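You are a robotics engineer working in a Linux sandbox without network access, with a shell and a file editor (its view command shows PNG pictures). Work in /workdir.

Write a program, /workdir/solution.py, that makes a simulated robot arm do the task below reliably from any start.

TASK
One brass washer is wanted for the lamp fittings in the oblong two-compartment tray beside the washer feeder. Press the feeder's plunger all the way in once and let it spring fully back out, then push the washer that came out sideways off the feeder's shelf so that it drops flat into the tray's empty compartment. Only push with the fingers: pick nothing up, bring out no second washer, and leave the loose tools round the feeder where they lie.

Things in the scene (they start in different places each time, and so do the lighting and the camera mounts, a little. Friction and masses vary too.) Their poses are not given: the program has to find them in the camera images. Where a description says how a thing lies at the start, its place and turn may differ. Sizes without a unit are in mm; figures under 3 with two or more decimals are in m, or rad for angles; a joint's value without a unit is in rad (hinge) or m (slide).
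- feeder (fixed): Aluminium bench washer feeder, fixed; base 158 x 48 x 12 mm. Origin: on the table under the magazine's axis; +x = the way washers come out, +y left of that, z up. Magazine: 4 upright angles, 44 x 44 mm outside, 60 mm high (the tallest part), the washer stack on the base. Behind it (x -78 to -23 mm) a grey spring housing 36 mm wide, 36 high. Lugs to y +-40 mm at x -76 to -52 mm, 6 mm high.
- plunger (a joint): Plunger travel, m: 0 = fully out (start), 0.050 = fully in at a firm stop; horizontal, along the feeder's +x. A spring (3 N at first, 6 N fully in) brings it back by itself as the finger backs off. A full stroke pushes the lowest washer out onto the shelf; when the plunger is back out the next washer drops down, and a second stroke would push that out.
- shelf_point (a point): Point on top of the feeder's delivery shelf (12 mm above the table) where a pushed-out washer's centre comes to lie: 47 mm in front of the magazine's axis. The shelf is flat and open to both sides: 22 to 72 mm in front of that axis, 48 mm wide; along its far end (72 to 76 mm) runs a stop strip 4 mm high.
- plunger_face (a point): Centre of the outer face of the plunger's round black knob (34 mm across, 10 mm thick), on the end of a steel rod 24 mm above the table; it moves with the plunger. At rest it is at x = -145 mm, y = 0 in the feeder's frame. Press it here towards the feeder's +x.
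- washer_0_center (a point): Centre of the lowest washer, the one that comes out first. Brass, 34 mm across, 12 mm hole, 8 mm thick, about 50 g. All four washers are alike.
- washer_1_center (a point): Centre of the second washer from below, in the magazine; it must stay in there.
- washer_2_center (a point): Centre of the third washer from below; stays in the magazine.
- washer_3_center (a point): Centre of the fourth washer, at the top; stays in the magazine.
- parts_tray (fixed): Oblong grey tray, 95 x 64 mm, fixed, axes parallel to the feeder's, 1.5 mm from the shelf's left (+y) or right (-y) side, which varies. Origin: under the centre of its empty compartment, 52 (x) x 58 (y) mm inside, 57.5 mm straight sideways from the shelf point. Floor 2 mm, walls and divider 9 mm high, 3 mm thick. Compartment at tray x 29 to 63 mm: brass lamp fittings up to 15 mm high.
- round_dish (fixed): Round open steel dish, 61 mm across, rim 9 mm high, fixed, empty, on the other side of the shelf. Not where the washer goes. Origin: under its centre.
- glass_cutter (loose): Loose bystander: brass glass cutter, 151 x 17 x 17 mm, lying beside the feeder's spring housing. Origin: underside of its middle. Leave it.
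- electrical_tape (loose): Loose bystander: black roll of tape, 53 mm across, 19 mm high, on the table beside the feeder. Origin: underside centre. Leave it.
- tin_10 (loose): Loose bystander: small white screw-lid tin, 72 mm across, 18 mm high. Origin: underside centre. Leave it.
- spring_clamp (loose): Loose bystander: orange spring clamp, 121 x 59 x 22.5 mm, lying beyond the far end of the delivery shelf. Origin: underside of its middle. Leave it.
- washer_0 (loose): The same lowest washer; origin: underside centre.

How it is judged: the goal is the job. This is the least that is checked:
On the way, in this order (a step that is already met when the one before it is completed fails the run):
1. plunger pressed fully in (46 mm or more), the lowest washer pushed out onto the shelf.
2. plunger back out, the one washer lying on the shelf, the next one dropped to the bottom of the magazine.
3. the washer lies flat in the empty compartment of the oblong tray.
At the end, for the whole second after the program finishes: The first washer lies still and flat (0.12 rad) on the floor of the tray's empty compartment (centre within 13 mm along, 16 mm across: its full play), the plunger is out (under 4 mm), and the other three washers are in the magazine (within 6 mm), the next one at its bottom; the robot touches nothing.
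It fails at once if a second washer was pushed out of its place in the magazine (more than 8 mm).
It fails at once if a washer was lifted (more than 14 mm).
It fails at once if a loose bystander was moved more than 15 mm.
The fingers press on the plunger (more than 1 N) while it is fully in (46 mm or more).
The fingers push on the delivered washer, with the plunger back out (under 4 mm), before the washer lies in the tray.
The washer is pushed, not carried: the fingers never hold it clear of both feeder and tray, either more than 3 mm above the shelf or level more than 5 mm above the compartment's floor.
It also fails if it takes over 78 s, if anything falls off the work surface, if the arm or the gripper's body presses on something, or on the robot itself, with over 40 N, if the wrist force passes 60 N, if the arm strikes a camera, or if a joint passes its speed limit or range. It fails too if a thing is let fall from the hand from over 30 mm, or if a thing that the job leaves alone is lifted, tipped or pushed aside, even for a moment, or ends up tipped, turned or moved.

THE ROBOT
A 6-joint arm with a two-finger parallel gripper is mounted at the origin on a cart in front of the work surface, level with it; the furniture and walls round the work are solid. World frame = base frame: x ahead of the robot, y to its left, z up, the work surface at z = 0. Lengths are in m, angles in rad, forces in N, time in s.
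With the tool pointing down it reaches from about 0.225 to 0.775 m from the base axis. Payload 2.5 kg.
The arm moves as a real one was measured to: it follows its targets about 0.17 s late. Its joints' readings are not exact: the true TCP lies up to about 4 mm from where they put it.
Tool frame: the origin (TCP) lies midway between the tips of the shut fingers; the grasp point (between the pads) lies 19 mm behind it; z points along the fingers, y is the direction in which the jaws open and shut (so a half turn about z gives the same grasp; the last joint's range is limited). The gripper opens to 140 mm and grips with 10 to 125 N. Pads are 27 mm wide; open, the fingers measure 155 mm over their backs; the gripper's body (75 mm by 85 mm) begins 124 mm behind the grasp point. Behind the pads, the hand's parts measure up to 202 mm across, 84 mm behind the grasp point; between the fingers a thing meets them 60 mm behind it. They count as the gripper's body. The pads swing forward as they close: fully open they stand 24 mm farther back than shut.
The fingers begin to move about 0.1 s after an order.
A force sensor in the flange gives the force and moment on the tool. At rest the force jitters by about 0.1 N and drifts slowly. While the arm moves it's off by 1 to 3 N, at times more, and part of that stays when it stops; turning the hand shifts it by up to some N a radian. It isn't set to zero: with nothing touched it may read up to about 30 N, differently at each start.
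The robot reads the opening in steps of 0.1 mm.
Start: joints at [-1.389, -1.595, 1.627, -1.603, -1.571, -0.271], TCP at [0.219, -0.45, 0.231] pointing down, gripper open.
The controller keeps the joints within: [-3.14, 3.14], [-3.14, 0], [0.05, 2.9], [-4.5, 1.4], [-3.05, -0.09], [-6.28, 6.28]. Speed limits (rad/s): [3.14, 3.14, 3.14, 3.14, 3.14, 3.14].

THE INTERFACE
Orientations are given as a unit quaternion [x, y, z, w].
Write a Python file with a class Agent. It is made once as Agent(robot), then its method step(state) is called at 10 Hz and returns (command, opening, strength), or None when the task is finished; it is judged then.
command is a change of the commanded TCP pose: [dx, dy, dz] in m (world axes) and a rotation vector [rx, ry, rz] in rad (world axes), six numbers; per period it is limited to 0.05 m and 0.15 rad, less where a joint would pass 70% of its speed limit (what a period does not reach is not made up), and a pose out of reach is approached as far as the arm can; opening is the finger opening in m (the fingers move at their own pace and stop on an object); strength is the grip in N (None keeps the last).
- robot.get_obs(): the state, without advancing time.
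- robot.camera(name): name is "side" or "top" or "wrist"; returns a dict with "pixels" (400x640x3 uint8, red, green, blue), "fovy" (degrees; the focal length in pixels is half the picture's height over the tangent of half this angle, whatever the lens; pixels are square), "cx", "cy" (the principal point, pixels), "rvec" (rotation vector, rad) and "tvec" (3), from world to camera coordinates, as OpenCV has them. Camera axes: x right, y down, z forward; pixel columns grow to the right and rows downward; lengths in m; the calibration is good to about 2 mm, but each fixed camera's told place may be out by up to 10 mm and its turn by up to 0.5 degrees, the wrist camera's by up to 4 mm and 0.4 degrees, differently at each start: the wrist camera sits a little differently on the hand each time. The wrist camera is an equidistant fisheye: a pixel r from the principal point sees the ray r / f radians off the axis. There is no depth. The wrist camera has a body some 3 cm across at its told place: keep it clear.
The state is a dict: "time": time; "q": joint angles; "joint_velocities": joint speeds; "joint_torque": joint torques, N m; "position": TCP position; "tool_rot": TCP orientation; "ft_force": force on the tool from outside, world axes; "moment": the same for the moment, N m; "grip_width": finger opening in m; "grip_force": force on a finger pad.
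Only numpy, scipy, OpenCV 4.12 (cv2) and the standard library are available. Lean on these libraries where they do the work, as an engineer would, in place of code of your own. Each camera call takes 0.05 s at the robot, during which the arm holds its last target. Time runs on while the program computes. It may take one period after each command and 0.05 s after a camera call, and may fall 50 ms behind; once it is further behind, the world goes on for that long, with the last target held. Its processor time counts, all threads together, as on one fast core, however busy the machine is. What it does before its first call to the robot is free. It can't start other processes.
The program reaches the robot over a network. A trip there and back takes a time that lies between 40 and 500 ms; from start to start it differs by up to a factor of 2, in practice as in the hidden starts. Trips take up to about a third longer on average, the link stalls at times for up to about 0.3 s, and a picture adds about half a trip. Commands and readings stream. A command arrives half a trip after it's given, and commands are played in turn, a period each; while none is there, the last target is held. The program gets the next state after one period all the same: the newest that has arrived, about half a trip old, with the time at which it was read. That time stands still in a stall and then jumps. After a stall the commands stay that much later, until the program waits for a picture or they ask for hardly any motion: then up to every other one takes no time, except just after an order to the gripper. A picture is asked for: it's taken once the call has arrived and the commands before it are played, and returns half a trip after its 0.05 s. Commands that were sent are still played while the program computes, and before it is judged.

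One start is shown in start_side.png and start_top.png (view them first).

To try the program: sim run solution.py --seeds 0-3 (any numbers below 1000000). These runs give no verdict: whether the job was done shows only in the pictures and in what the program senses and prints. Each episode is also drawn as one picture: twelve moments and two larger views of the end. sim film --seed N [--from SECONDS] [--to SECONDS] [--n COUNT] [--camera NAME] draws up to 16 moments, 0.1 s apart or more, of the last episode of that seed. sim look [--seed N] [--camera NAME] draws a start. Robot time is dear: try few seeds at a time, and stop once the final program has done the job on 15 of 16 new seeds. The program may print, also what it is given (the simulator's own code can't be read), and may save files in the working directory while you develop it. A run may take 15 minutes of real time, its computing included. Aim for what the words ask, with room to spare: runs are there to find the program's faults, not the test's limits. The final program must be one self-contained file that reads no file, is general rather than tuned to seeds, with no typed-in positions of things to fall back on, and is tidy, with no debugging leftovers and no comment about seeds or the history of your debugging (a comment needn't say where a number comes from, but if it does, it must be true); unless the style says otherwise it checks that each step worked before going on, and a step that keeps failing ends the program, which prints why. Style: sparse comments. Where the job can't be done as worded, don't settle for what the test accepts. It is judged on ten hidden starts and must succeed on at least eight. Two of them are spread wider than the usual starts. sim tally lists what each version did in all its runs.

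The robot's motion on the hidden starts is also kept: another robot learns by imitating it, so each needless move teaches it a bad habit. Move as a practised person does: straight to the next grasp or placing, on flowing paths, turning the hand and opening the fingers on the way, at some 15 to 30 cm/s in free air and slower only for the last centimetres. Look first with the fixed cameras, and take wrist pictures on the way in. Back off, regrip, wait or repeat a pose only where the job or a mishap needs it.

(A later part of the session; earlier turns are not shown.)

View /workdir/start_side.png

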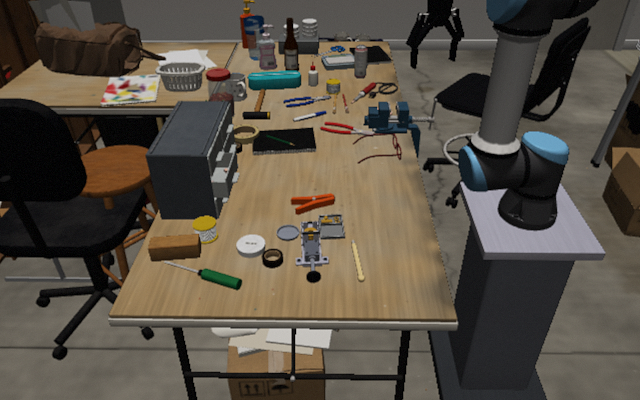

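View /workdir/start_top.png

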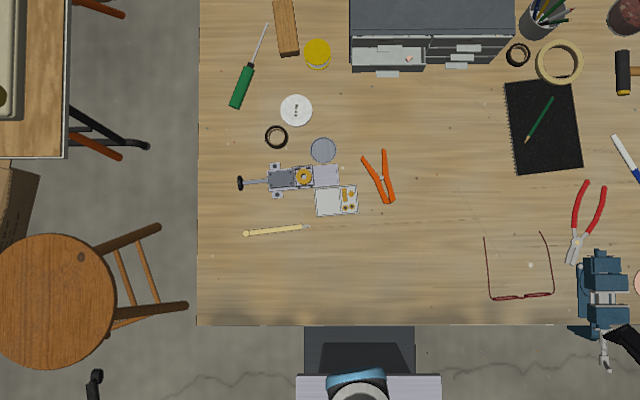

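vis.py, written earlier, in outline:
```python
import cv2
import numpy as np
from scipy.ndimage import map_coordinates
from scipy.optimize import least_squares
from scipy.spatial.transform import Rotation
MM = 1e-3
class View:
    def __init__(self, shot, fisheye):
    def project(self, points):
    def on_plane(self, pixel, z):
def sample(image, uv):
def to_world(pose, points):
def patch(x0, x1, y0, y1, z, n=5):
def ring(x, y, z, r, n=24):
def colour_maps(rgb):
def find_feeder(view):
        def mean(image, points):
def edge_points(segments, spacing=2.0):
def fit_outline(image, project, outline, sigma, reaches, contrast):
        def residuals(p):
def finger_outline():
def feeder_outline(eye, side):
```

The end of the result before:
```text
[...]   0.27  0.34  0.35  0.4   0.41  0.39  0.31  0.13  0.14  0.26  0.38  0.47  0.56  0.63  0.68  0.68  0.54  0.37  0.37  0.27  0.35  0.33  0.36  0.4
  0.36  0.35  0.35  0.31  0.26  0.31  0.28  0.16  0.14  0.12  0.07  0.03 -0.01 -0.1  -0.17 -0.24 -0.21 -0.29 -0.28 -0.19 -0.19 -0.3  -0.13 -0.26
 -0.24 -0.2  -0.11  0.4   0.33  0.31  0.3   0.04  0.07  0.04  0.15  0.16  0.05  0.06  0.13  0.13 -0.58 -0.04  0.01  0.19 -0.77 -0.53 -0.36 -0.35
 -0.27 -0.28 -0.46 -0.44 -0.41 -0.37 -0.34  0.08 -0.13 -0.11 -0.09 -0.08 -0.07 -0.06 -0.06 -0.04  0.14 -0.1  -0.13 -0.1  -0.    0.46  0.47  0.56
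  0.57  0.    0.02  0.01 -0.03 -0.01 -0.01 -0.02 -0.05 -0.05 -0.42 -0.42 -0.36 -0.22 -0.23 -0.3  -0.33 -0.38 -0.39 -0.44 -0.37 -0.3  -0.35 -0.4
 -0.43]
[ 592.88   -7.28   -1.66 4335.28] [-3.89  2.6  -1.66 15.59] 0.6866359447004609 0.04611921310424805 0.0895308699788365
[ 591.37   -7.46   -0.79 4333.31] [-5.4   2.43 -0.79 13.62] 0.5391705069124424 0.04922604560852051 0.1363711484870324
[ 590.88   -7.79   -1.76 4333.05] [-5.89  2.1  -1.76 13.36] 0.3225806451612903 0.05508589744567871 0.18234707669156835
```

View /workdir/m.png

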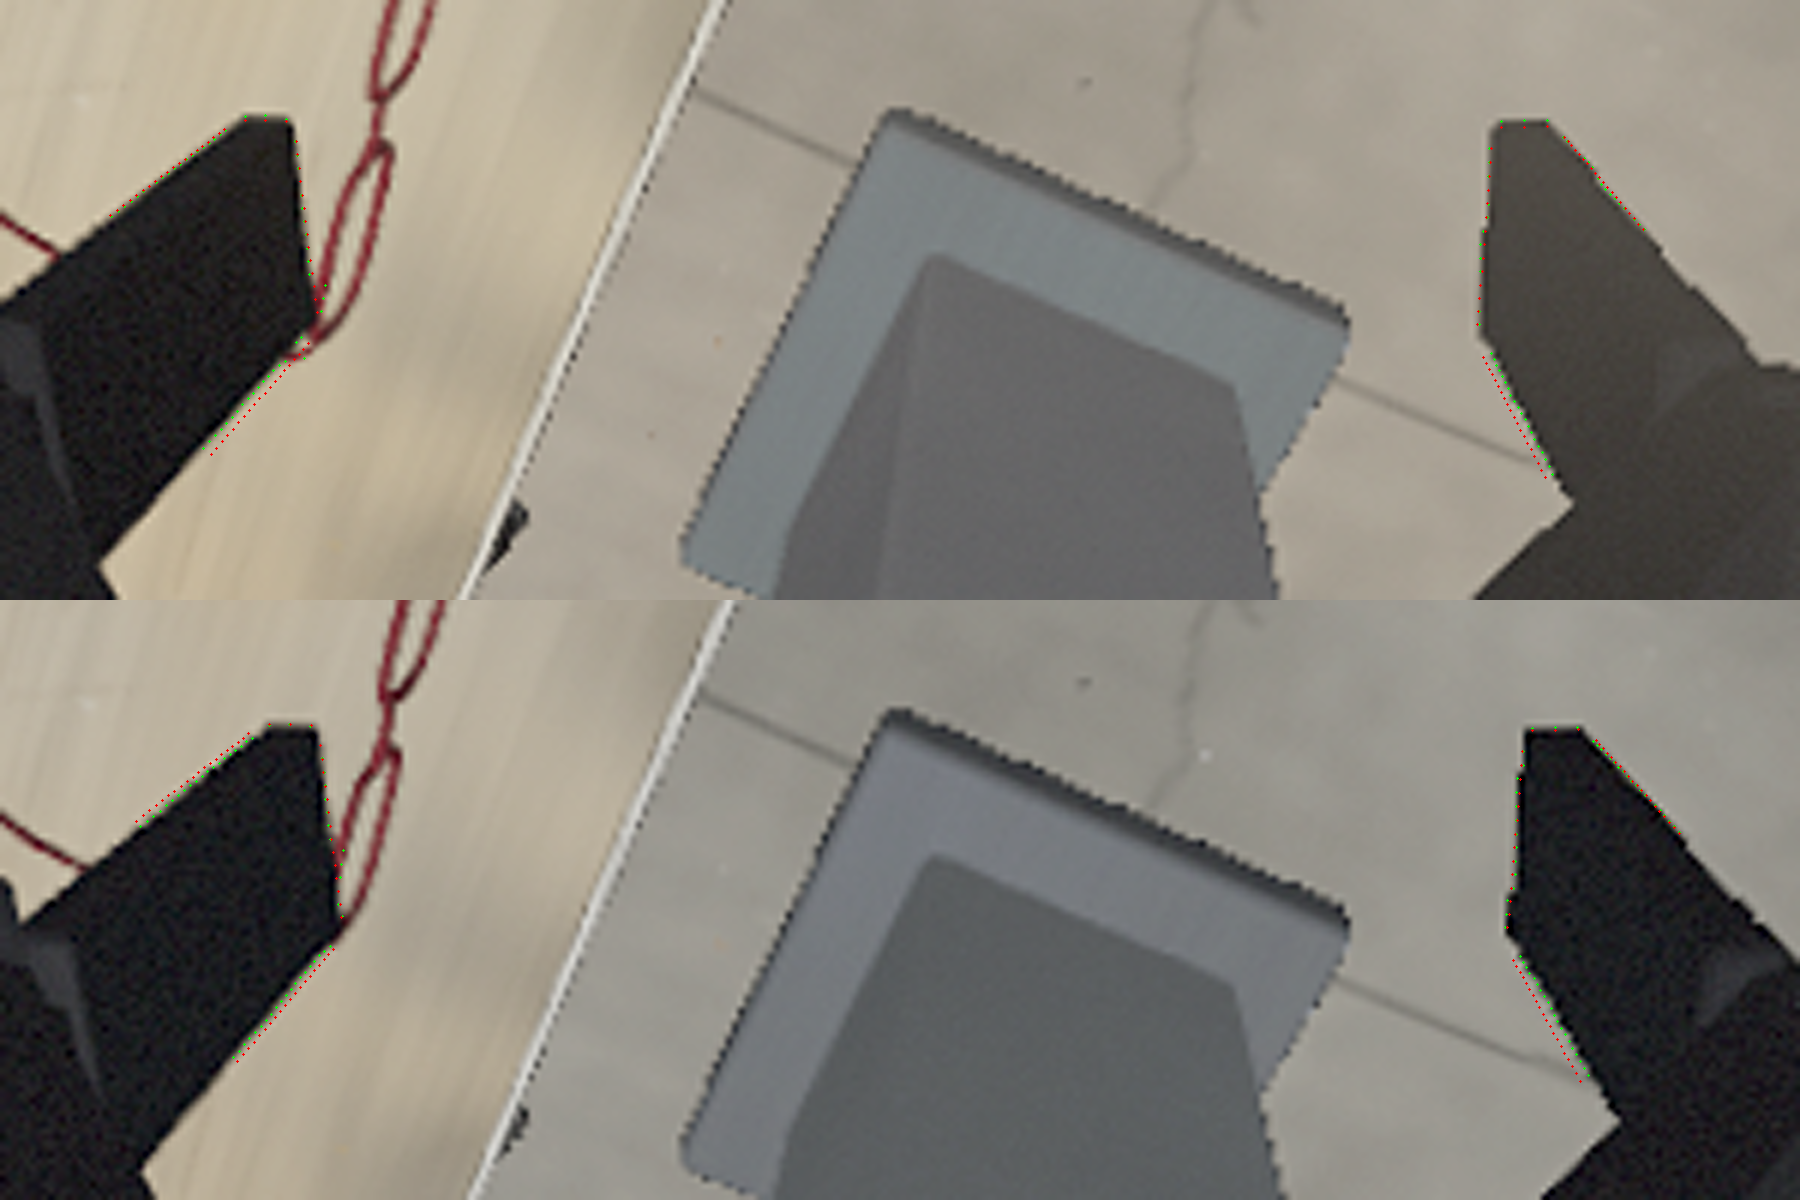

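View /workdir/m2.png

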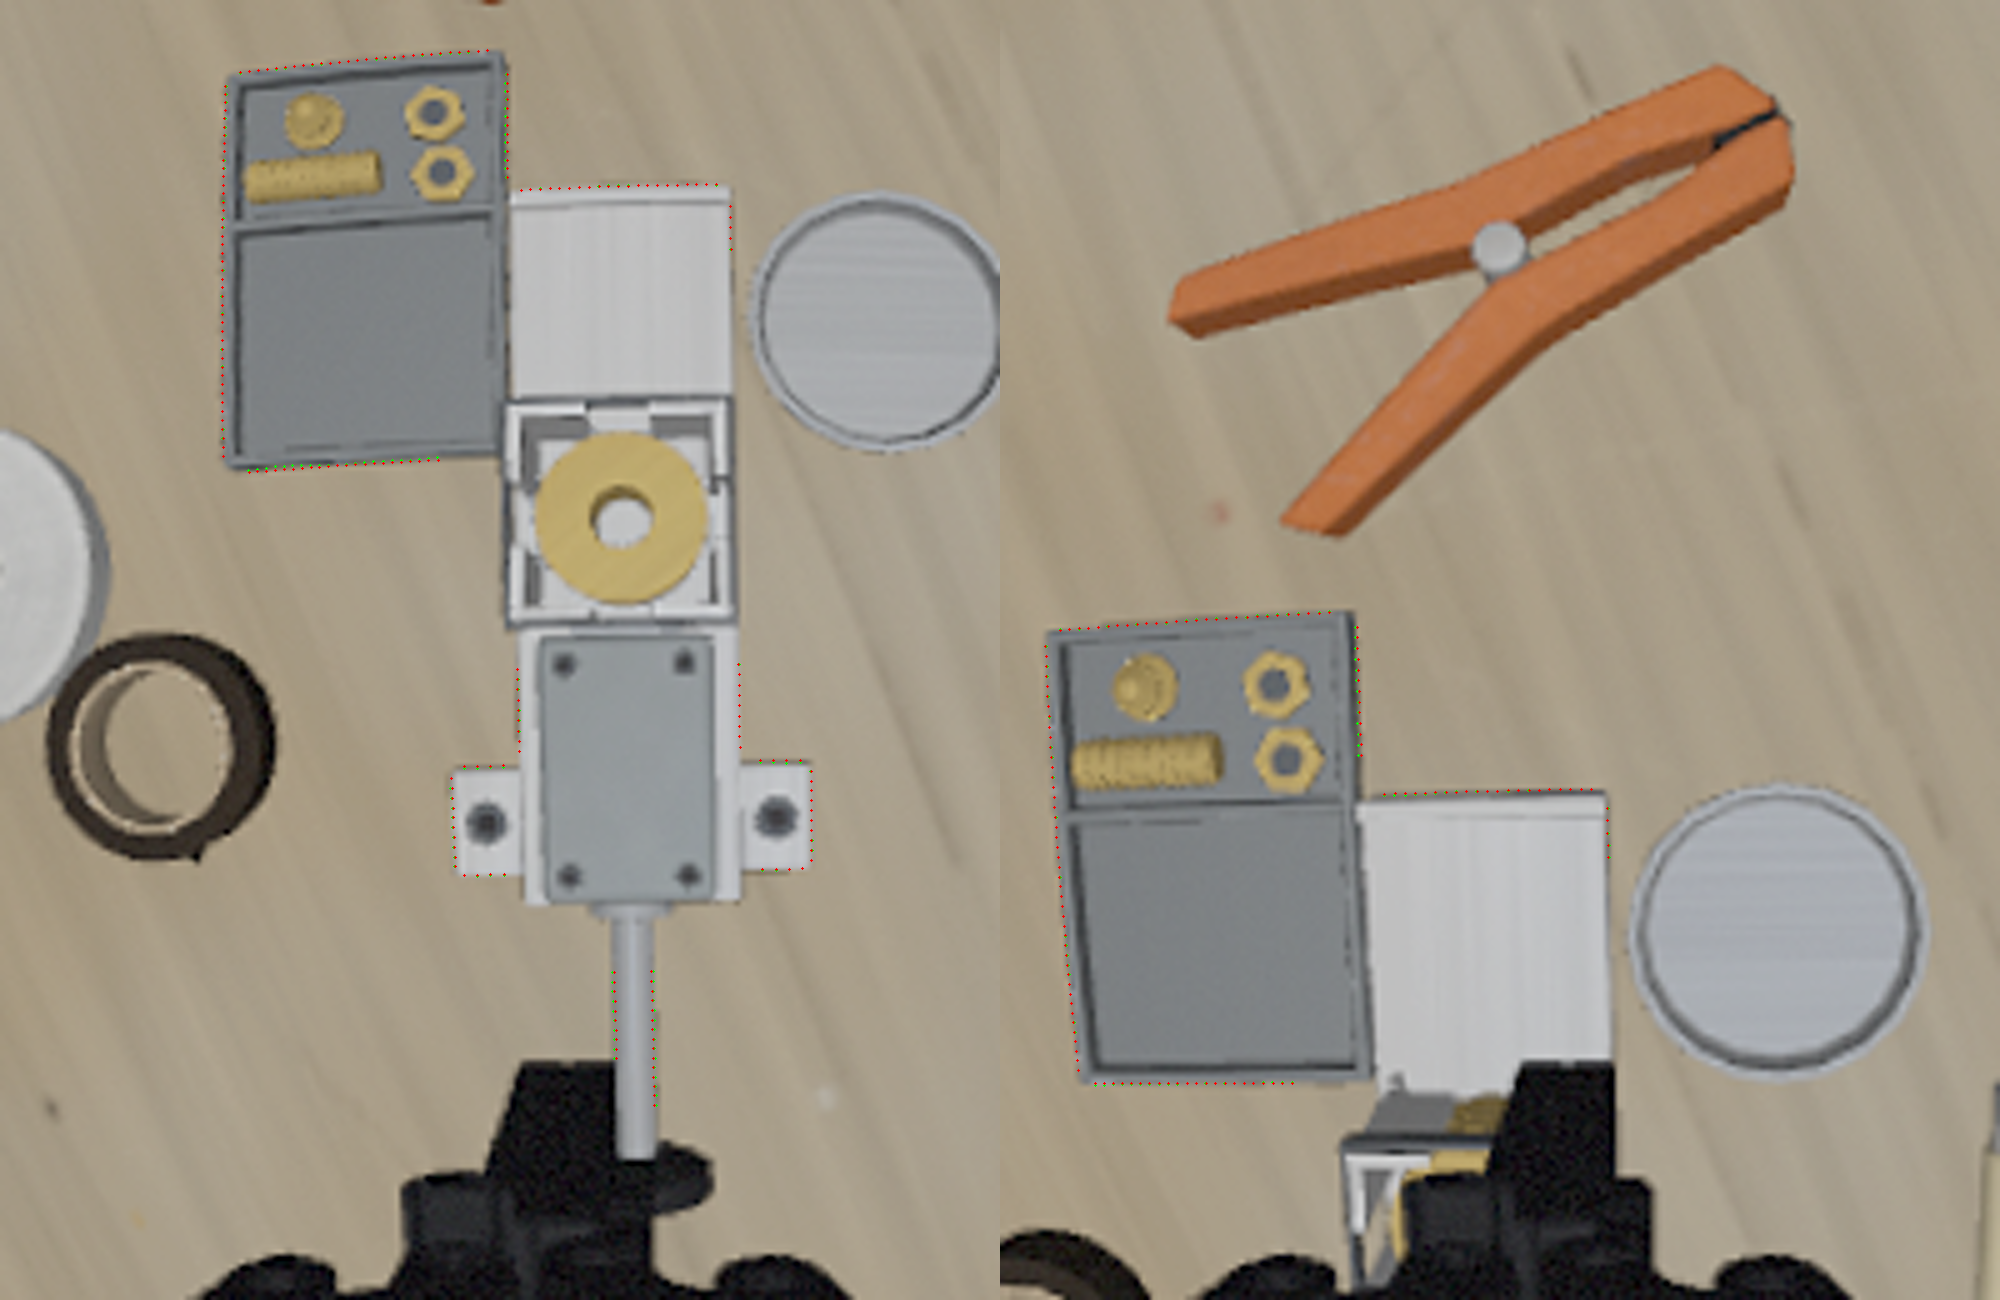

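```bash
cd /workdir; mkdir -p w; for s in $(seq 0 39); do f=$(sim look --seed $s --camera wrist | awk '{print $2}'); cp $f w/$s.png; done; cat > t2.py <<'E'
import vis
from vis import *
import pickle,glob,time
np.set_printoptions(precision=2,suppress=True,linewidth=150)
d=pickle.load(open(sorted(glob.glob('d/g_*'))[0],'rb'));st=d['st'];R=Rotation.from_quat(st['tool_rot'])
def outl(g):
    w,t,k=g[:3]
    segments = []
    for s in (1, -1):
        segments += [((w, 71.5 * s, -24), (w, 75.5 * s, -24), (1, 0, 1),3),
                     ((w-2, 70 * s, -24), (2-w, 70 * s, -24), (0, -s, 1),12),
                     ((w, (70+t) * s, -28), (w, (70+t+k) * s, -58), (1, s, 0),14),
                     ((-w, 70 * s, -28), (-w, (70+k) * s, -58), (-1, -s, 0),14)]
    return np.array([[(np.array(a)+u*(np.array(b)-a))*MM,(np.array(b)-a)/np.linalg.norm(np.array(b)-a),o] for a,b,o,n in segments for u in np.linspace(0,1,n)])
V=[View(dict(d['wrist'],pixels=cv2.imread(f'w/{i}.png')[:,:,::-1]),1) for i in range(40)]
def run(g,show=False):
    X=[];Rs=[]
    for v in V:
        pr=lambda p,P:v.project(R.apply(Rotation.from_rotvec([0,0,p[3]]).apply(P)-p[:3])+st['position'])
        x,q=fit_outline(v.rgb.mean(2),pr,outl(g),np.array([.004,.004,.004,.007]),(10,5,2,2),15);X.append(np.r_[x*1e3,q]);Rs.append(vis.dbg[2])
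    X=np.array(X);Rs=np.array(Rs)
    print(g,X.mean(0),X.std(0),np.median(abs(Rs)))
    if show: print(X.T,np.median(Rs,0))
for g in[(11,7.5,0),(12,7.5,0),(11,7,0),(11,8,0),(11,7.5,.5),(11,7.5,-.5),(10.5,7.5,0)]:run(g,g==(11,7.5,0))
E
python3 t2.py
```

```text
(11, 7.5, 0) [-1.56  0.47  0.14  2.47  0.62] [1.83 1.6  1.72 3.79 0.02] 0.2963431551215944
[[ 0.13 -0.36  0.96 -1.93 -2.97 -4.83 -1.47 -1.58 -0.92 -2.36  0.27  1.22 -3.17 -2.06 -0.44 -2.33  0.21 -4.16  0.4  -1.36 -1.9  -3.07 -0.68 -0.76
  -5.29 -0.35  1.13 -2.22 -4.16  0.29 -0.09 -4.07 -2.25 -5.89  0.54  0.51 -2.74 -1.2  -0.07 -3.23]
 [-0.48  3.19 -0.47  0.4   0.4  -0.61 -0.69  1.29  1.51 -1.4   3.21 -1.27  0.89 -1.93 -0.3   4.2   0.89  0.71 -0.25  2.42  0.32 -0.07 -0.3  -0.22
   3.66  3.16  1.46 -2.34  1.97  0.1   0.6  -2.91  1.07  0.5   1.6  -0.15 -0.98  1.13 -0.28 -1.22]
 [ 1.07  0.41 -0.76  1.85 -3.26 -1.75  2.85  0.92  0.53  0.72 -2.27 -1.74  2.59  1.35  0.15  2.19  1.6   2.59  2.52 -0.36  1.48  0.75 -1.43  3.05
  -1.43  0.31  0.8  -1.7  -1.74  1.7  -1.78  0.21  1.78 -0.66  0.15 -2.77 -2.22 -2.66  0.6  -0.18]
 [-5.28 -2.03  6.89  2.63 -4.55  5.76  0.65 -1.27  6.77  1.29 -2.04  5.55  2.9   4.91 -0.    2.05  4.17  9.55  5.44  8.71  2.35  4.71 -0.58  4.44
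  -2.8  -1.55  4.17  3.33  2.05 -4.27 -0.85  7.07  8.88  5.41  3.22 -1.92  2.43  4.85  5.42  0.17]
 [ 0.63  0.63  0.62  0.6   0.65  0.6   0.59  0.63  0.64  0.63  0.63  0.63  0.59  0.62  0.63  0.67  0.63  0.64  0.63  0.63  0.62  0.63  0.59  0.64
   0.64  0.6   0.63  0.63  0.64  0.66  0.59  0.62  0.62  0.66  0.63  0.62  0.6   0.6   0.63  0.62]] [-1.42 -1.49 -1.5   0.03  0.07  0.04  0.02  0.03  0.14  0.19  0.2   0.22  0.25  0.09  0.04  0.01  0.02 -0.    0.03  0.   -0.01 -0.05 -0.09 -0.13
 -0.13 -0.15 -0.14 -0.15 -0.12 -1.45 -1.66 -1.71 -1.71 -1.71 -1.72 -1.73 -1.74 -1.74 -1.74 -1.76 -1.76 -1.77 -1.75 -0.85 -0.92 -0.9  -0.02 -0.02
 -0.03  0.02  0.04  0.07  0.07  0.14  0.16  0.1  -0.85 -0.73  0.03  0.    0.01 -0.01  0.   -0.02 -0.05 -0.05 -0.04 -0.02 -0.01  0.02  0.04  0.04
 -1.86 -1.98 -1.99 -1.99 -2.   -2.   -2.   -2.   -2.   -2.   -2.   -2.   -2.   -2.  ]
(12, 7.5, 0) [-0.48  0.48  0.11  2.94  0.78] [1.84 1.6  1.71 3.81 0.02] 0.27474590476859134
(11, 7, 0) [-2.    0.48  0.1   1.17  0.65] [1.82 1.6  1.72 3.6  0.02] 0.25614336763260304
(11, 8, 0) [-1.11  0.47  0.17  3.71  0.59] [1.84 1.6  1.71 3.75 0.01] 0.3094280702793678
(11, 7.5, 0.5) [-1.34  0.47  0.16  3.25  0.6 ] [1.84 1.6  1.72 3.73 0.02] 0.32456620729176133
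(11, 7.5, -0.5) [-1.76  0.47  0.1   1.95  0.64] [1.82 1.6  1.72 3.75 0.02] 0.3536525133731751
(10.5, 7.5, 0) [-2.08  0.47  0.15  2.63  0.63] [1.83 1.6  1.71 3.75 0.02] 0.25313521102551206
```

```bash
cd /workdir; sed -i '$d' t2.py; echo "for g in[(12.4,7.5,0),(12.5,7.25,0),(12.6,7,0),(12.8,7,0),(12.5,7,0)]:run(g,g==(12.5,7,0))" >> t2.py; python3 t2.py
```

```text
(12.4, 7.5, 0) [-0.16  0.44  0.13  1.06  0.91] [1.82 1.6  1.71 3.84 0.03] 0.19934589689351045
(12.5, 7.25, 0) [-0.26  0.45  0.1   0.55  0.94] [1.82 1.6  1.71 3.75 0.03] 0.1946863779838608
(12.6, 7, 0) [-0.37  0.45  0.08  0.09  0.95] [1.81 1.6  1.72 3.64 0.03] 0.1879191342711763
(12.8, 7, 0) [-0.29  0.44  0.08 -0.3   0.96] [1.81 1.59 1.72 3.63 0.02] 0.1467207349905582
(12.5, 7, 0) [-0.43  0.46  0.07  0.5   0.94] [1.82 1.6  1.72 3.63 0.03] 0.20628535928865305
[[ 1.34  0.78  2.07 -0.86 -1.74 -3.7  -0.39 -0.44  0.17 -1.21  1.3   2.35 -2.04 -0.92  0.71 -1.14  1.37 -3.01  1.51 -0.28 -0.77 -1.97  0.42  0.37
  -4.11  0.74  2.25 -1.1  -2.99  1.42  1.02 -2.91 -1.17 -4.71  1.63  1.58 -1.65 -0.13  1.03 -2.13]
 [-0.54  3.18 -0.47  0.38  0.31 -0.66 -0.75  1.3   1.52 -1.37  3.19 -1.23  0.9  -1.92 -0.3   4.19  0.88  0.72 -0.21  2.47  0.27 -0.09 -0.29 -0.25
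   3.66  3.14  1.49 -2.37  1.95  0.09  0.63 -2.9   1.04  0.45  1.6  -0.18 -1.02  1.17 -0.29 -1.25]
 [ 1.23  0.3  -0.79  1.72 -3.23 -1.78  2.84  0.74  0.4   0.58 -2.45 -1.84  2.37  1.28  0.13  2.28  1.51  2.51  2.38 -0.54  1.48  0.72 -1.52  3.01
  -1.47  0.26  0.71 -1.72 -1.79  1.66 -1.87  0.15  1.7  -0.71  0.09 -2.76 -2.23 -2.87  0.57 -0.24]
 [-5.31 -3.66  4.91  0.14 -4.13  3.63 -1.8  -3.73  4.51 -0.33 -5.02  3.17  0.59  3.44 -1.57  0.48  2.99  7.13  2.94  5.73  0.65  2.32 -2.69  2.96
  -4.56 -3.76  1.76  1.48  0.74 -6.22 -3.53  5.93  6.58  4.05  0.96 -4.62  0.19  2.3   3.39 -1.87]
 [ 0.98  0.97  0.94  0.9   0.97  0.95  0.91  0.95  0.97  0.92  0.94  0.98  0.94  0.9   0.97  0.92  0.9   0.95  0.97  0.91  0.91  0.98  0.9   0.93
   0.99  0.93  0.95  0.93  0.98  0.97  0.97  0.93  0.93  0.98  0.97  0.94  0.91  0.94  0.94  0.95]] [-0.64 -0.79 -0.8   0.08  0.08  0.04  0.03  0.09  0.17  0.21  0.22  0.28  0.04  0.02  0.09  0.01  0.05  0.04  0.04  0.06  0.01 -0.   -0.04 -0.07
 -0.08 -0.11 -0.13 -0.15 -0.1  -0.17 -0.14 -0.17 -0.2  -0.18 -0.17 -0.2  -0.11 -0.14 -0.17 -0.13 -0.11 -0.12 -0.17 -0.5  -0.56 -0.55  0.    0.01
  0.02  0.07  0.11  0.11  0.19  0.21  0.14 -0.91 -0.52 -0.2  -0.1  -0.09 -0.12 -0.11 -0.14 -0.12 -0.15 -0.17 -0.15 -0.13 -0.13 -0.12 -0.09 -0.09
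 -1.15 -0.82 -0.7  -0.78 -0.78 -0.68 -0.61 -0.57 -0.59 -0.58 -0.6  -0.63 -0.67 -0.69]
```

```bash
cd /workdir; cat > solution.py <<'E'
"""Press the washer feeder's plunger once, then push the delivered washer into the tray.

Model dimensions are in mm in the feeder's frame; `side` is +1 or -1, the y side that the tray is on.
The hand works with shut fingers, pointing down, its x axis (the camera's side) along the feeder's.
"""
import cv2
import numpy as np
from scipy.ndimage import map_coordinates
from scipy.optimize import least_squares
from scipy.spatial.transform import Rotation

MM = 1e-3
PERIOD = 0.1
FREE_SPEED = 0.26
ACCELERATION = 0.5
GRIP = 40.0

KNOB_OUT, KNOB_IN = -145.0, -95.0
SHELF_X, SHELF_Z = 47.0, 12.0
TRAY_INNER_Y = 28.5
WASHER_R = 17.0
PAD_HALF_WIDTH, PAD_THICKNESS = 13.5, 7.5
PRESS_Z = 18.0
PUSH_Z = SHELF_Z + 2.2
CROSS_Z = 82.0

STOP_FORCE = 12.0
COLLISION_FORCE = 35.0


class Failure(Exception):
    """A step did not work and cannot be put right."""


class View:
    """A picture with its camera model."""

    def __init__(self, shot, fisheye):
        self.rgb = shot["pixels"].astype(np.float32)
        self.fisheye = fisheye
        self.f = self.rgb.shape[0] / 2 / np.tan(np.radians(shot["fovy"]) / 2)
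        self.c = np.array([shot["cx"], shot["cy"]])
        self.R = Rotation.from_rotvec(np.ravel(shot["rvec"])).as_matrix()
        self.eye = -self.R.T @ np.ravel(shot["tvec"])
        red, blue = self.rgb[..., 0], self.rgb[..., 2]
        self.value = self.rgb.mean(2)
        self.chroma = red - blue
        self.warmth = self.chroma / (red + blue + 10)

    def project(self, points):
        p = (points - self.eye) @ self.R.T
        if not self.fisheye:
            return self.c + self.f * p[..., :2] / p[..., 2:]
        r = np.linalg.norm(p[..., :2], axis=-1, keepdims=True) + 1e-12
        return self.c + self.f * np.arctan2(r, p[..., 2:]) * p[..., :2] / r


def sample(image, uv):
    return map_coordinates(image, [uv[..., 1], uv[..., 0]], order=1, mode="nearest")


def to_world(pose, points):
    """Points in mm in the frame of pose = (x, y, z, yaw), as world points in m."""
    return np.asarray(points) * MM @ Rotation.from_euler("z", pose[3]).as_matrix().T + pose[:3]


def to_feeder(pose, point):
    return Rotation.from_euler("z", -pose[3]).apply(point - pose[:3]) / MM


def grid(xs, ys, z):
    return np.stack(np.broadcast_arrays(xs[:, None], ys[None, :], z), -1)


def patch(x0, x1, y0, y1, z, n=5):
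    return grid(np.linspace(x0, x1, n), np.linspace(y0, y1, n), z).reshape(-1, 3)


def find_feeder(view):
    """Rough pose and tray side from the overhead picture: the best brass, grey and black pattern."""
    h, w = view.value.shape
    bench = np.s_[h // 4:3 * h // 4, 3 * w // 8:3 * w // 4]
    wood, light = np.median(view.warmth[bench]), np.median(view.value[bench])
    yellowish = view.rgb[..., 1] - view.rgb[..., 2] > 0.45 * view.chroma
    brass = np.clip((view.warmth - wood - 0.04) / 0.12, 0, 1) * yellowish * (view.value > 0.5 * light)
    grey = np.clip((wood - view.warmth) / (0.7 * wood), 0, 1)
    dark = np.clip((0.85 - view.value / light) / 0.4, 0, 1)
    _, _, stats, centres = cv2.connectedComponentsWithStats(np.uint8(brass > 0.5))
    washer_area = np.pi * (WASHER_R * MM * view.f / view.eye[2]) ** 2
    yaws = np.radians(np.arange(0, 360, 1.5))
    turns = Rotation.from_euler("z", yaws[:, None]).as_matrix().transpose(0, 2, 1)
    top_washer = 12 * np.c_[np.cos(yaws[::20]), np.sin(yaws[::20]), 0 * yaws[::20]] + [0, 0, 44]
    best = (0.0, None, 0)
    for area, centre in zip(stats[1:, cv2.CC_STAT_AREA], centres[1:]):
        if not 0.3 < area / washer_area < 2:
            continue
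        ray = view.R.T @ np.append((centre - view.c) / view.f, 1)
        origin = (view.eye + ray * (44 * MM - view.eye[2]) / ray[2]) * [1, 1, 0]

        def mean(image, points):
            return sample(image, view.project(points * MM @ turns + origin)).mean(1)

        body = (mean(brass, top_washer) + mean(dark, patch(-142, -138, -14, 14, 26))
                + mean(grey, patch(-74, -28, -20, 20, 24)) + mean(grey, patch(28, 72, -20, 20, 12))
                - mean(grey, np.r_[patch(-128, -90, 12, 24, 0), patch(-128, -90, -24, -12, 0)]))
        for side in (1, -1):
            score = (body + mean(grey, patch(25, 70, 32 * side, 84 * side, 2))
                     + mean(brass, patch(80, 106, 34 * side, 80 * side, 8, 9))
                     - mean(grey, patch(88, 110, -32 * side, -84 * side, 0)))
            if score.max() > best[0]:
                best = (score.max(), np.append(origin, yaws[score.argmax()]), side)
    return best[1:] if best[0] > 3.8 else None


def find_washer(view, pose, x_range, y_range, z):
    """Centre (x, y) of the washer whose top face is at height z within the ranges, or None."""
    margin = 21
    xs, ys = (np.arange(min(r) - margin, max(r) + margin + 0.1, 0.5) for r in (x_range, y_range))
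    plan = sample(view.warmth, view.project(to_world(pose, grid(xs, ys, z))))
    axis = np.arange(-margin, margin + 0.1, 0.5)
    radius = np.hypot(axis[:, None], axis)
    ring = np.float32((radius > 6) & (radius < WASHER_R))
    _, score, _, (j, i) = cv2.minMaxLoc(cv2.matchTemplate(plan, ring, cv2.TM_CCOEFF_NORMED))
    return np.array([xs[i], ys[j]]) + margin if score > 0.55 else None


def knob_travel(view, pose):
    """How far in the plunger is, in mm, from where the black knob shows."""
    travels = np.arange(-6, 52, 0.5)
    top = patch(KNOB_OUT + 1, KNOB_OUT + 9, -8, 8, 39)
    strips = top + travels[:, None, None] * [1, 0, 0]
    ahead = strips * [1, 1, 0] + [11, 0, 28]

    def brightness(points):
        return sample(view.value, view.project(to_world(pose, points))).mean(1)

    return travels[np.argmax(brightness(ahead) - brightness(strips))]


def edge_points(segments, spacing):
    """Rows of (point, tangent, outward direction) along (start, end, outward) segments."""
    rows = []
    for start, end, outward in np.array(segments, float):
        length = np.linalg.norm(end - start)
        rows += [(point, (end - start) / length, outward)
                 for point in np.linspace(start, end, max(3, int(length / spacing)))]
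    return np.array(rows)


def fit_outline(image, project, outline, sigma, reaches, contrast):
    """Parameters of project(parameters, points) that lay the outline on edges where the image rises outward.

    sigma is each parameter's prior spread, reaches the search distances of the rounds in pixels.
    Also returns the share of the outline that ended up on an edge.
    """
    points, along, outward = outline.transpose(1, 0, 2)
    x = np.zeros(len(sigma))
    for reach in reaches:
        uv = project(x, points)
        tangent = project(x, points + along) - uv
        tangent /= np.linalg.norm(tangent, axis=1, keepdims=True)
        normal = tangent[:, ::-1] * [1, -1]
        normal *= np.sign(np.sum(normal * (project(x, points + outward) - uv), 1))[:, None]
        steps = np.arange(-reach - 1, reach + 1.01, 0.25)
        line = uv[:, None] + steps[:, None] * normal[:, None]
        profile = np.mean([sample(image, line + k * tangent[:, None]) for k in (-1, 0, 1)], 0)
        rise, steps = profile[:, 8:] - profile[:, :-8], steps[4:-4]
        peak = rise.max(1)
        weight = np.clip(rise - peak[:, None] / 2, 0, None) * (abs(steps - steps[rise.argmax(1), None]) < 2)
        offset = (weight * steps).sum(1) / (weight.sum(1) + 1e-9)
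        seen = (peak > contrast) & np.all((uv > 4) & (uv < np.array(image.shape[::-1]) - 5), 1)

        def misfit(p):
            return np.sum((project(p, points) - uv) * normal, 1) - offset

        x = least_squares(lambda p: np.r_[misfit(p)[seen], 0.3 * p / sigma], x, x_scale=sigma,
                          loss="cauchy", f_scale=max(0.4, reach / 5), max_nfev=8).x
    return x, np.mean(seen & (abs(misfit(x)) < 1))


def find_camera_shift(view, position, rotation):
    """The wrist camera's offset from its told place (tool frame, m), from the wide-open finger pads."""
    half, inner, outer, tip = 12.8, 70, 77, -24
    segments = []
    for s in (1, -1):
        segments += [((half, (inner + 1.5) * s, tip), (half, (outer - 1.5) * s, tip), (1, 0, 1)),
                     ((half - 2, inner * s, tip), (2 - half, inner * s, tip), (0, -s, 1)),
                     ((half, outer * s, tip - 4), (half, outer * s, tip - 34), (1, s, 0)),
                     ((-half, inner * s, tip - 4), (-half, inner * s, tip - 34), (-1, -s, 0))]

    def project(p, points):
        return view.project(rotation.apply(to_world(np.append(-p[:3], p[3]), points)) + position)

    x, matched = fit_outline(view.value, project, edge_points(segments, 2),
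                             np.array([0.004, 0.004, 0.004, 0.007]), (10, 5, 2, 2), 12)
    return x[:3] if matched > 0.6 else None


def refine_pose(view, pose, side, whole):
    """Fit the grey outline against the bench: the tray and shelf, with the feeder's rear if `whole`."""
    eye = to_feeder(pose, view.eye)

    def wall(start, end, outward, height):
        z = 0 if np.dot(eye[:2] - start, outward) > 0 else height
        return (*start, z), (*end, z), (*outward, 0)

    segments = [wall((76, -21), (76, 21), (1, 0), 16),
                wall((21, 89.5 * side), (110, 89.5 * side), (0, side), 9),
                wall((113, 29 * side), (113, 86 * side), (1, 0), 9),
                wall((18, 42 * side), (18, 86 * side), (-1, 0), 9),
                wall((84, 25.5 * side), (110, 25.5 * side), (0, -side), 9),
                wall((62, -24 * side), (72, -24 * side), (0, -side), 12)]
    for s in (1, -1) if whole else ():
        segments += [wall((-74, 40 * s), (-54, 40 * s), (0, s), 6),
                     wall((-76, 29 * s), (-76, 38 * s), (-1, 0), 6),
                     wall((-52, 29 * s), (-52, 38 * s), (1, 0), 6),
                     wall((-48, 24 * s), (-30, 24 * s), (0, s), 12),
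                     ((-122, 4 * s, 24), (-92, 4 * s, 24), (0, s, 0))]
    x, matched = fit_outline(view.chroma, lambda p, points: view.project(to_world(pose + p, points)),
                             edge_points(segments, 2), np.array([0.01, 0.01, 0.004, 0.04]), (8, 4, 2, 2), 8)
    return pose + x if matched > 0.5 and abs(pose[2] + x[2]) < 0.01 else None


def plan_path(start, legs):
    """One position per period along legs of (end point, speed, radius that rounds the corner at the end)."""
    corners = [start] + [leg[0] for leg in legs]
    points, limits = [start[None]], [[0.0]]
    u = np.linspace(0, 1, 41)[1:, None]
    for i, (corner, speed, radius) in enumerate(legs):
        entry = corner
        if radius:
            back, on = corners[i] - corner, corners[i + 2] - corner
            entry, leave = (corner + d * min(radius / np.linalg.norm(d), 0.5) for d in (back, on))
        points.append(points[-1][-1] * (1 - u) + entry * u)
        limits.append(np.full(len(u), speed))
        if radius:
            points.append(entry * (1 - u) ** 2 + 2 * corner * u * (1 - u) + leave * u ** 2)
            limits.append(np.linspace(speed, legs[i + 1][1], len(u)))
    points, v = np.concatenate(points), np.concatenate(limits)
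    distinct = np.r_[True, np.linalg.norm(np.diff(points, axis=0), axis=1) > 1e-9]
    points, v = points[distinct], v[distinct]
    if len(points) < 3:
        return points[-1:]
    ds = np.linalg.norm(np.diff(points, axis=0), axis=1)
    heading = np.diff(points, axis=0) / ds[:, None]
    curvature = 2 * np.linalg.norm(np.diff(heading, axis=0), axis=1) / (ds[1:] + ds[:-1])
    v[1:-1] = np.minimum(v[1:-1], np.sqrt(ACCELERATION / (curvature + 1e-9)))
    v[-1] = 0
    reach = 2 * ACCELERATION * np.r_[0, np.cumsum(ds)]
    v = np.sqrt(np.min(v ** 2 + abs(reach[:, None] - reach), axis=1))
    t = np.r_[0, np.cumsum(2 * ds / (v[1:] + v[:-1]))]
    ticks = np.linspace(0, t[-1], int(np.ceil(t[-1] / PERIOD)) + 1)[1:]
    return np.stack([np.interp(ticks, t, axis) for axis in points.T], 1)


class Agent:
    def __init__(self, robot):
        self.robot = robot
        self.state = None
        self.target = None
        self.rotation = None
        self.rest_force = None
        self.camera_shift = np.zeros(3)
        self.pose = None
        self.side = 0
        self.commands = self.run()

    def step(self, state):
        self.state = state
        command = next(self.commands, None)
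        return None if command is None else (command, 0.0, GRIP)

    def run(self):
        self.target = np.array(self.state["position"], float)
        self.rotation = Rotation.from_quat(self.state["tool_rot"])
        self.rest_force = np.array(self.state["ft_force"], float)
        try:
            self.survey()
            yield from self.approach()
            yield from self.press()
            yield from self.release()
            yield from self.deliver()
            print("Done: the washer is in the tray.")
        except Failure as failure:
            print("Stopped:", failure)

    def survey(self):
        self.pose, self.side = self.observe(
            "top", find_feeder, "the feeder is not in the overhead picture")
        self.camera_shift = self.observe(
            "wrist", lambda view: find_camera_shift(view, self.target, self.rotation),
            "the finger pads are not in the wrist picture")

    def approach(self):
        def locate(view):
            magazine = find_washer(view, self.pose, (-30, 30), (-30, 30), 44)
            if magazine is None:
                return None
            guess = np.append(to_world(self.pose, (*magazine, 0)), self.pose[3])
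            return refine_pose(view, guess, self.side, whole=True)

        yield from self.move([((-112, 0, 120), FREE_SPEED, 0)], align=True)
        self.pose = self.observe("wrist", locate, "the feeder is not in the wrist picture")

    def press(self):
        behind = KNOB_OUT - PAD_HALF_WIDTH - 16
        stop = KNOB_IN - PAD_HALF_WIDTH
        self.rest_force = np.array(self.state["ft_force"], float)
        yield from self.move([((behind, 0, 70), FREE_SPEED, 30), ((behind, 0, PRESS_Z), 0.18, 13),
                              ((stop - 4, 0, PRESS_Z), 0.07, 0), ((stop + 1, 0, PRESS_Z), 0.02, 0)], align=True)
        # The stop must be felt before letting go: a second stroke could bring out a second washer.
        for depth in np.arange(stop + 1, stop + 6, 0.8):
            if to_feeder(self.pose, self.target)[0] < depth - 0.1:
                yield from self.move([((depth, 0, PRESS_Z), 0.02, 0)])
            yield from self.settle(lambda: -self.force()[0] > STOP_FORCE)
            if -self.force()[0] > STOP_FORCE:
                return
        yield from self.release()
        raise Failure("the plunger's stop was not felt")

    def release(self):
        yield from self.move([((KNOB_OUT - PAD_HALF_WIDTH - 10, 0, PRESS_Z), 0.12, 0)], guarded=False)
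        self.observe("wrist", lambda view: knob_travel(view, self.pose) < 4 or None,
                     "the plunger did not spring back out")

    def deliver(self):
        side = self.side
        behind = to_feeder(self.pose, self.target)[0]
        yield from self.move([((behind, 0, CROSS_Z), FREE_SPEED, 35),
                              ((SHELF_X - 5, -28 * side, CROSS_Z), FREE_SPEED, 0)])
        washer = self.observe("wrist", self.locate_on_shelf, "no washer came out onto the shelf")
        for height in PUSH_Z - np.array([0, 0.9, 1.8]):
            yield from self.push(washer, height)
            washer = self.observe("wrist", self.locate_in_tray, "the washer is out of sight")
            if washer[1] * side > TRAY_INNER_Y + WASHER_R - 0.6:
                return
        raise Failure("the washer does not lie flat in the tray")

    def locate_on_shelf(self, view):
        pose = refine_pose(view, self.pose, self.side, whole=False)
        if pose is None:
            return None
        self.pose = pose
        return find_washer(view, pose, (36, 58), (-14, 14), SHELF_Z + 7)

    def locate_in_tray(self, view):
        return find_washer(view, self.pose, (32, 62), (-10 * self.side, 74 * self.side), 9)

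    def push(self, washer, height):
        side = self.side
        x = np.clip(washer[0], SHELF_X - 3, SHELF_X + 3)
        start = washer[1] - side * (WASHER_R + PAD_THICKNESS + 5)
        end = side * (TRAY_INNER_Y + 3)
        yield from self.move([((x, start, 40), 0.2, 15), ((x, start, height), 0.07, 3),
                              ((x, end, height), 0.08, 5), ((SHELF_X - 5, end, CROSS_Z - 15), 0.2, 0)])

    def move(self, legs, align=False, guarded=True):
        """Follow legs given in the feeder's frame; `align` turns the hand to the feeder on the way."""
        path = plan_path(self.target, [(to_world(self.pose, p), speed, r * MM) for p, speed, r in legs])
        goal = Rotation.from_euler("xz", [np.pi, self.pose[3]]) if align else self.rotation
        turn = (goal * self.rotation.inv()).as_rotvec()
        shares = np.diff(np.cos(np.linspace(np.pi, 0, len(path) + 1))) / 2
        trail = [self.target]
        for point, share in zip(path, shares):
            if guarded and np.linalg.norm(self.force()) > COLLISION_FORCE:
                yield from self.back_out(trail)
                raise Failure("the hand ran into something")
            trail.append(point)
            yield self.command(point, share * turn)

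    def back_out(self, trail):
        touch = np.argmin(np.linalg.norm(np.array(trail) - self.state["position"], axis=1))
        for point in trail[max(touch - 4, 0):touch + 1][::-1]:
            yield self.command(point)

    def command(self, point, turn=(0, 0, 0)):
        delta, self.target = point - self.target, point
        self.rotation = Rotation.from_rotvec(turn) * self.rotation
        return np.r_[delta, turn]

    def settle(self, done):
        """Hold until done(), or until the delayed readings show the arm at rest at its target."""
        for _ in range(20):
            arrived = np.linalg.norm(self.state["position"] - self.target) < 0.0012
            if done() or (arrived and np.abs(self.state["joint_velocities"]).max() < 0.004):
                return
            yield self.command(self.target)

    def force(self):
        """The contact force on the hand, in the feeder's axes."""
        return Rotation.from_euler("z", -self.pose[3]).apply(self.state["ft_force"] - self.rest_force)

    def observe(self, camera, measure, complaint):
        """Take pictures until measure(view) gives a result."""
        for _ in range(3):
            view = View(self.robot.camera(camera), fisheye=camera == "wrist")
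            if view.fisheye:
                view.eye += self.rotation.apply(self.camera_shift)
            result = measure(view)
            if result is not None:
                return result
        raise Failure(complaint)
E
cat > devtail.py <<'E'

import pickle,time
np.set_printoptions(precision=2,suppress=True,linewidth=150)
Base=Agent
class Agent(Base):
    def __init__(s,r):
        super().__init__(r); s.log=[]; s.shots=[]; s.ph=''
        cam=r.camera
        class Rb:
            def camera(_,n):
                c=cam(n); s.shots.append(dict(n=n,c=c,pose=s.pose,target=s.target,rot=s.rotation.as_quat(),shift=s.camera_shift,t=s.state['time'])); return c
        s.robot=Rb()
    def observe(s,c,m,k):
        r=super().observe(c,m,k); print('%.1f'%s.state['time'],k[:22],r if not isinstance(r,np.ndarray) or len(r)==2 else r*1e3, '' if s.pose is None else s.pose*1e3); return r
    def step(s,st):
        r=super().step(st)
        if s.pose is not None: s.log.append((st['time'],to_feeder(s.pose,s.target),to_feeder(s.pose,st['position']),s.force(),np.abs(st['joint_velocities']).max()))
        if r is None:
            print('peak press',max(-l[3][0] for l in s.log))
            pickle.dump(dict(log=s.log,shots=s.shots,pose=s.pose,side=s.side),open(f'/workdir/d/r_{time.time():.3f}.pkl','wb'))
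        return r
    def deliver(s):
        yield from super().deliver()
        if not TOUCH: return
        yield from s.move([((47,0,60),.2,10),((47,0,17),.15,0)])
        for _ in range(7): yield s.command(s.target)
        f0=s.force()[2]
        for _ in range(40):
            if s.force()[2]-f0>3: break
            yield s.command(s.target-[0,0,.0003])
        print('TOUCH',to_feeder(s.pose,s.state['position'])[2]-12,s.force()[2]-f0,'world',s.state['position'][2]*1e3-12)
        yield from s.move([((47,0,30),.15,0)],guarded=False)
E
cat > mk.sh <<'E'
(cat solution.py; echo "TOUCH=$1"; cat devtail.py) > dev.py
E
cat > lg.py <<'E'
import pickle,glob,sys,numpy as np,cv2
np.set_printoptions(precision=1,suppress=True,linewidth=150)
d=pickle.load(open(sorted(glob.glob('d/r_*'))[int(sys.argv[1])],'rb'))
for t,a,b,f,v in d['log']:
    if t>float(sys.argv[2]):print('%.2f'%t,a,b,f,'%.3f'%v)
I=[s['c']['pixels'][:300,180:460,::-1] for s in d['shots'][2:]]
cv2.imwrite('m.png',cv2.resize(np.hstack(I),None,fx=1.7,fy=1.7))
E
sh mk.sh 1; sim run dev.py --seeds 0; python3 lg.py -1 3
```

View /workdir/m.png

```text
seed 0: stopped at 14.77 s: the force at the wrist passed 60 N (14.77 s)
  peaks (forces smoothed over 0.04 s; joint_speed as a share of its limit): {'wrist_N': 67.69, 'joint_speed': 0.31}
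  printed:
    0.0 the feeder is not in t (array([ 0.6 , -0.01,  0.  ,  4.32]), 1) 
    0.0 the finger pads are no [ 1.48 -0.61  1.38] [ 596.77   -9.89    0.   4319.69]
    3.8 the feeder is not in t [ 592.31   -6.68   -2.18 4337.86] [ 596.77   -9.89    0.   4319.69]
    11.0 the plunger did not sp True [ 592.31   -6.68   -2.18 4337.86]
    13.1 no washer came out ont [47.5 -0.5] [ 593.44   -6.52   -2.11 4332.71]
seed 0 drawn, picture: /workdir/pics/film_4_0.png
1 run
Traceback (most recent call last):
  File "/workdir/lg.py", line 3, in <module>
    d=pickle.load(open(sorted(glob.glob('d/r_*'))[int(sys.argv[1])],'rb'))
                       ~~~~~~~~~~~~~~~~~~~~~~~~~~^^^^^^^^^^^^^^^^^^
IndexError: list index out of range
```

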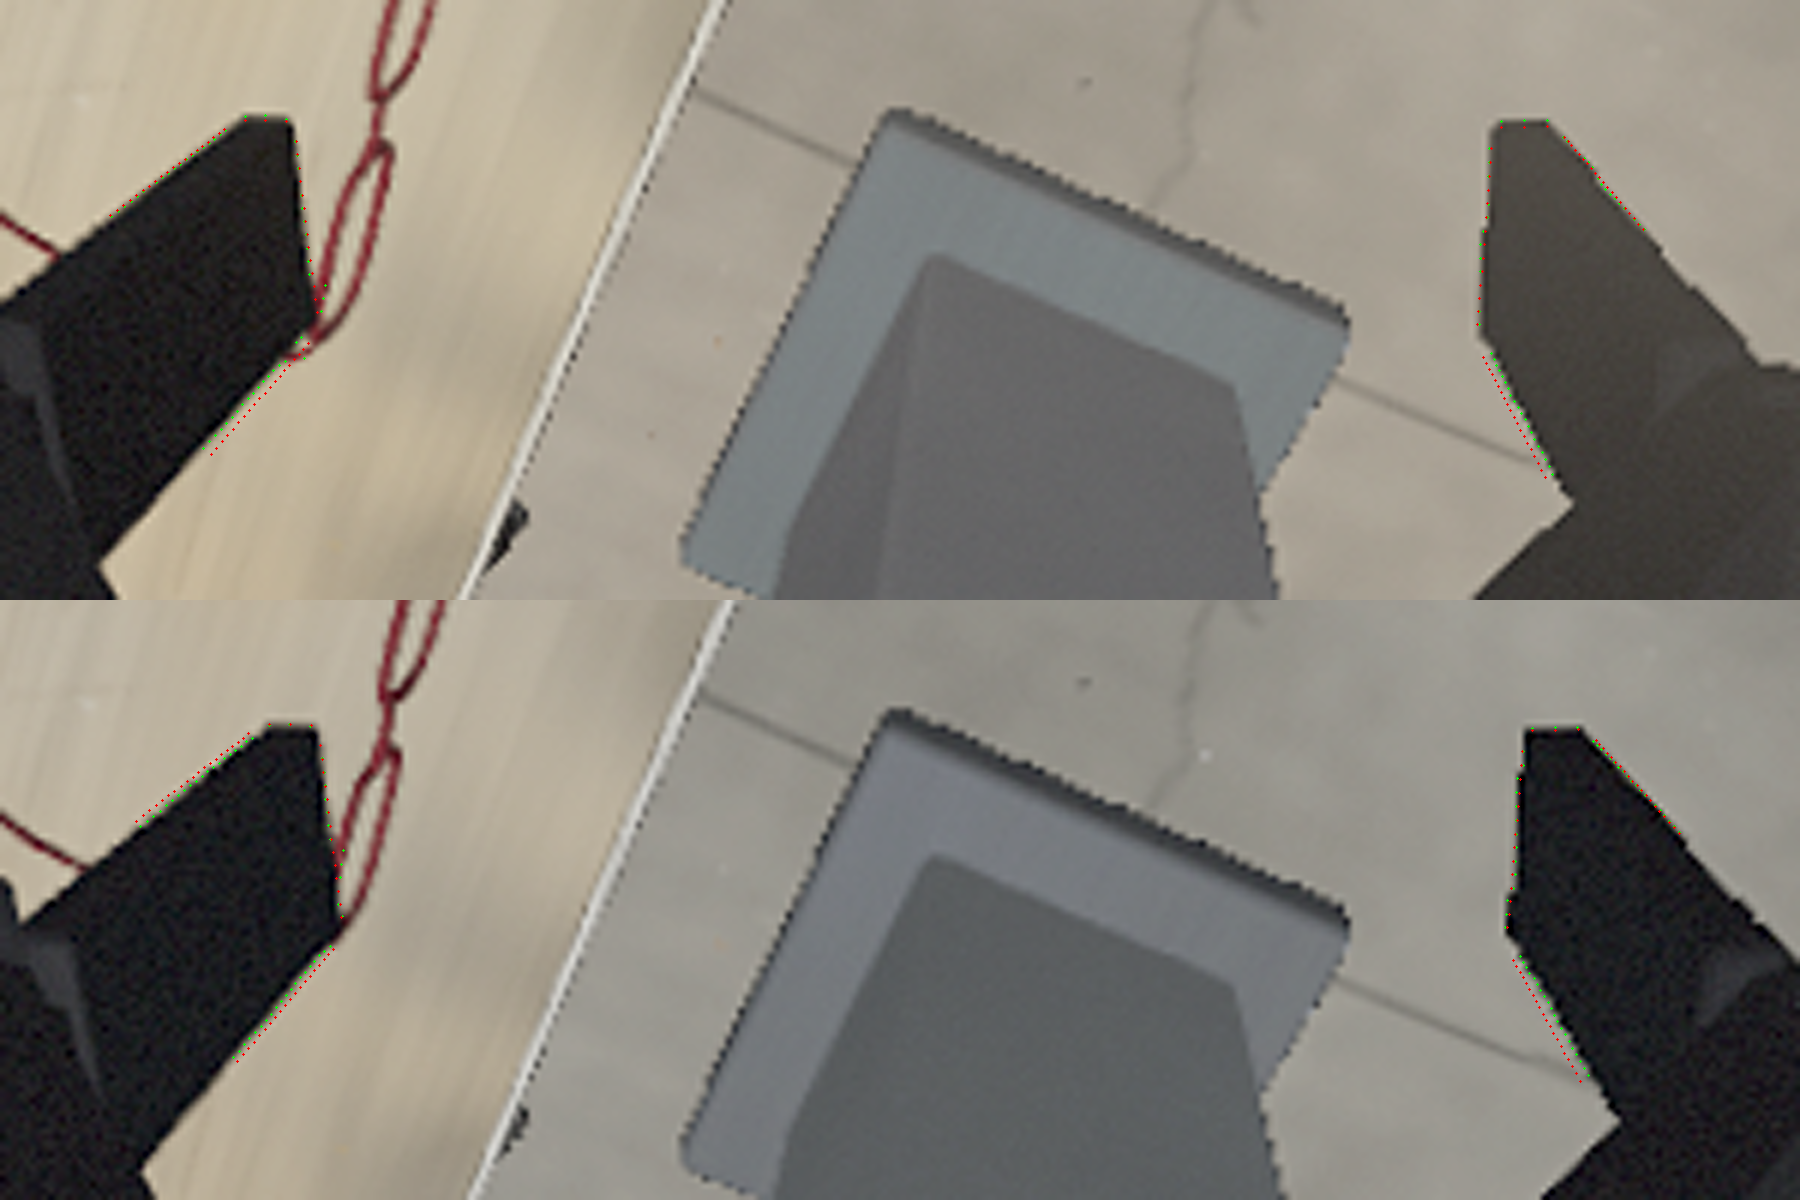

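View /workdir/pics/film_4_0.png

```bash
cd /workdir; sim film --seed 0 --from 14.2 --to 14.8 --n 6 --camera wrist
```

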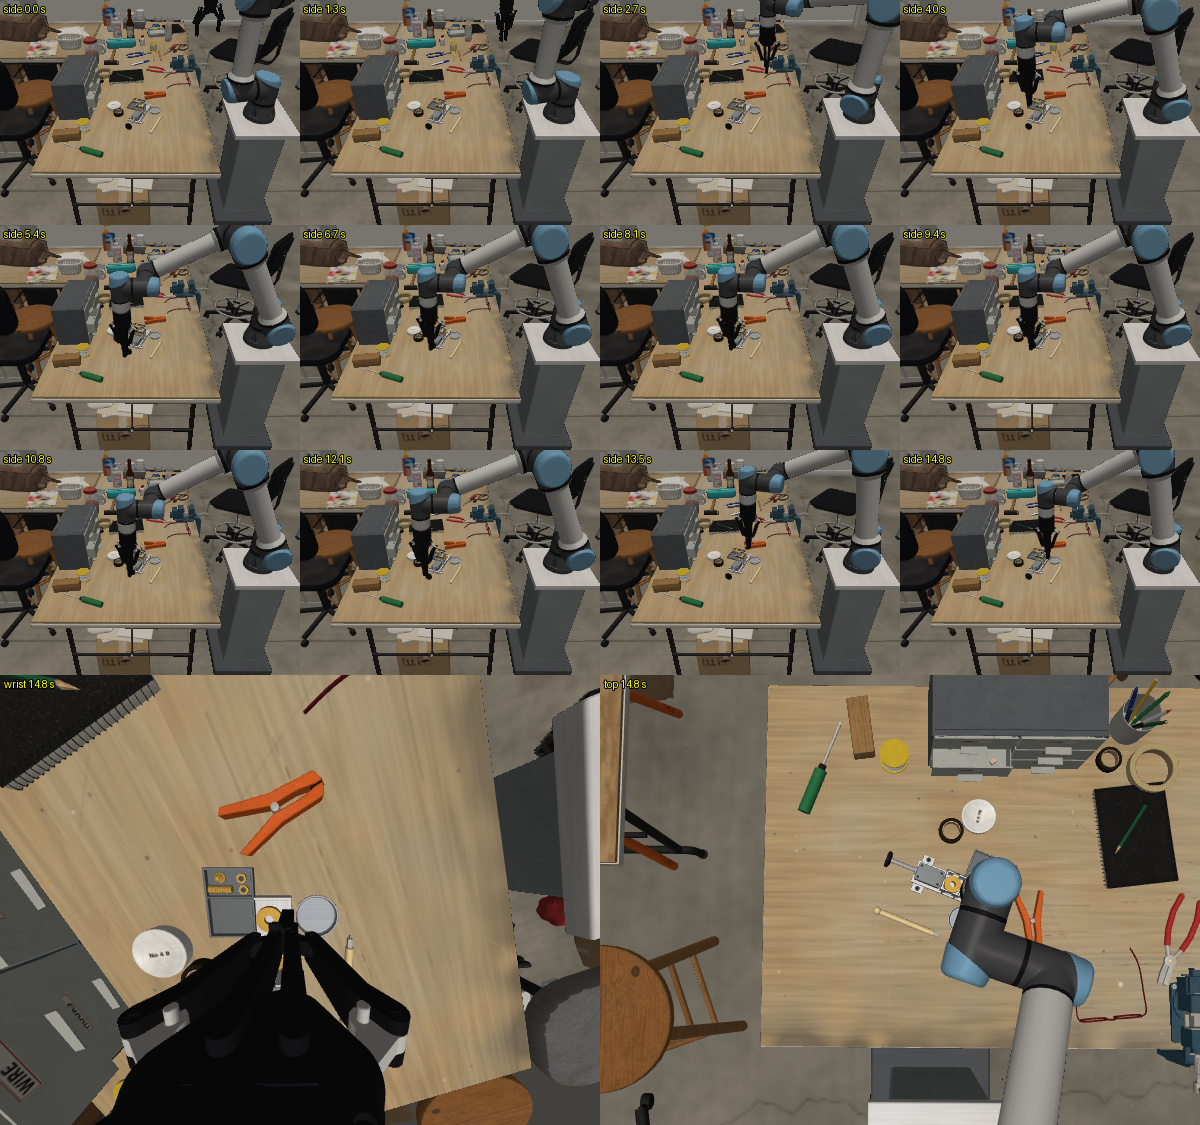

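```text
picture: /workdir/pics/part_0_0.png
```

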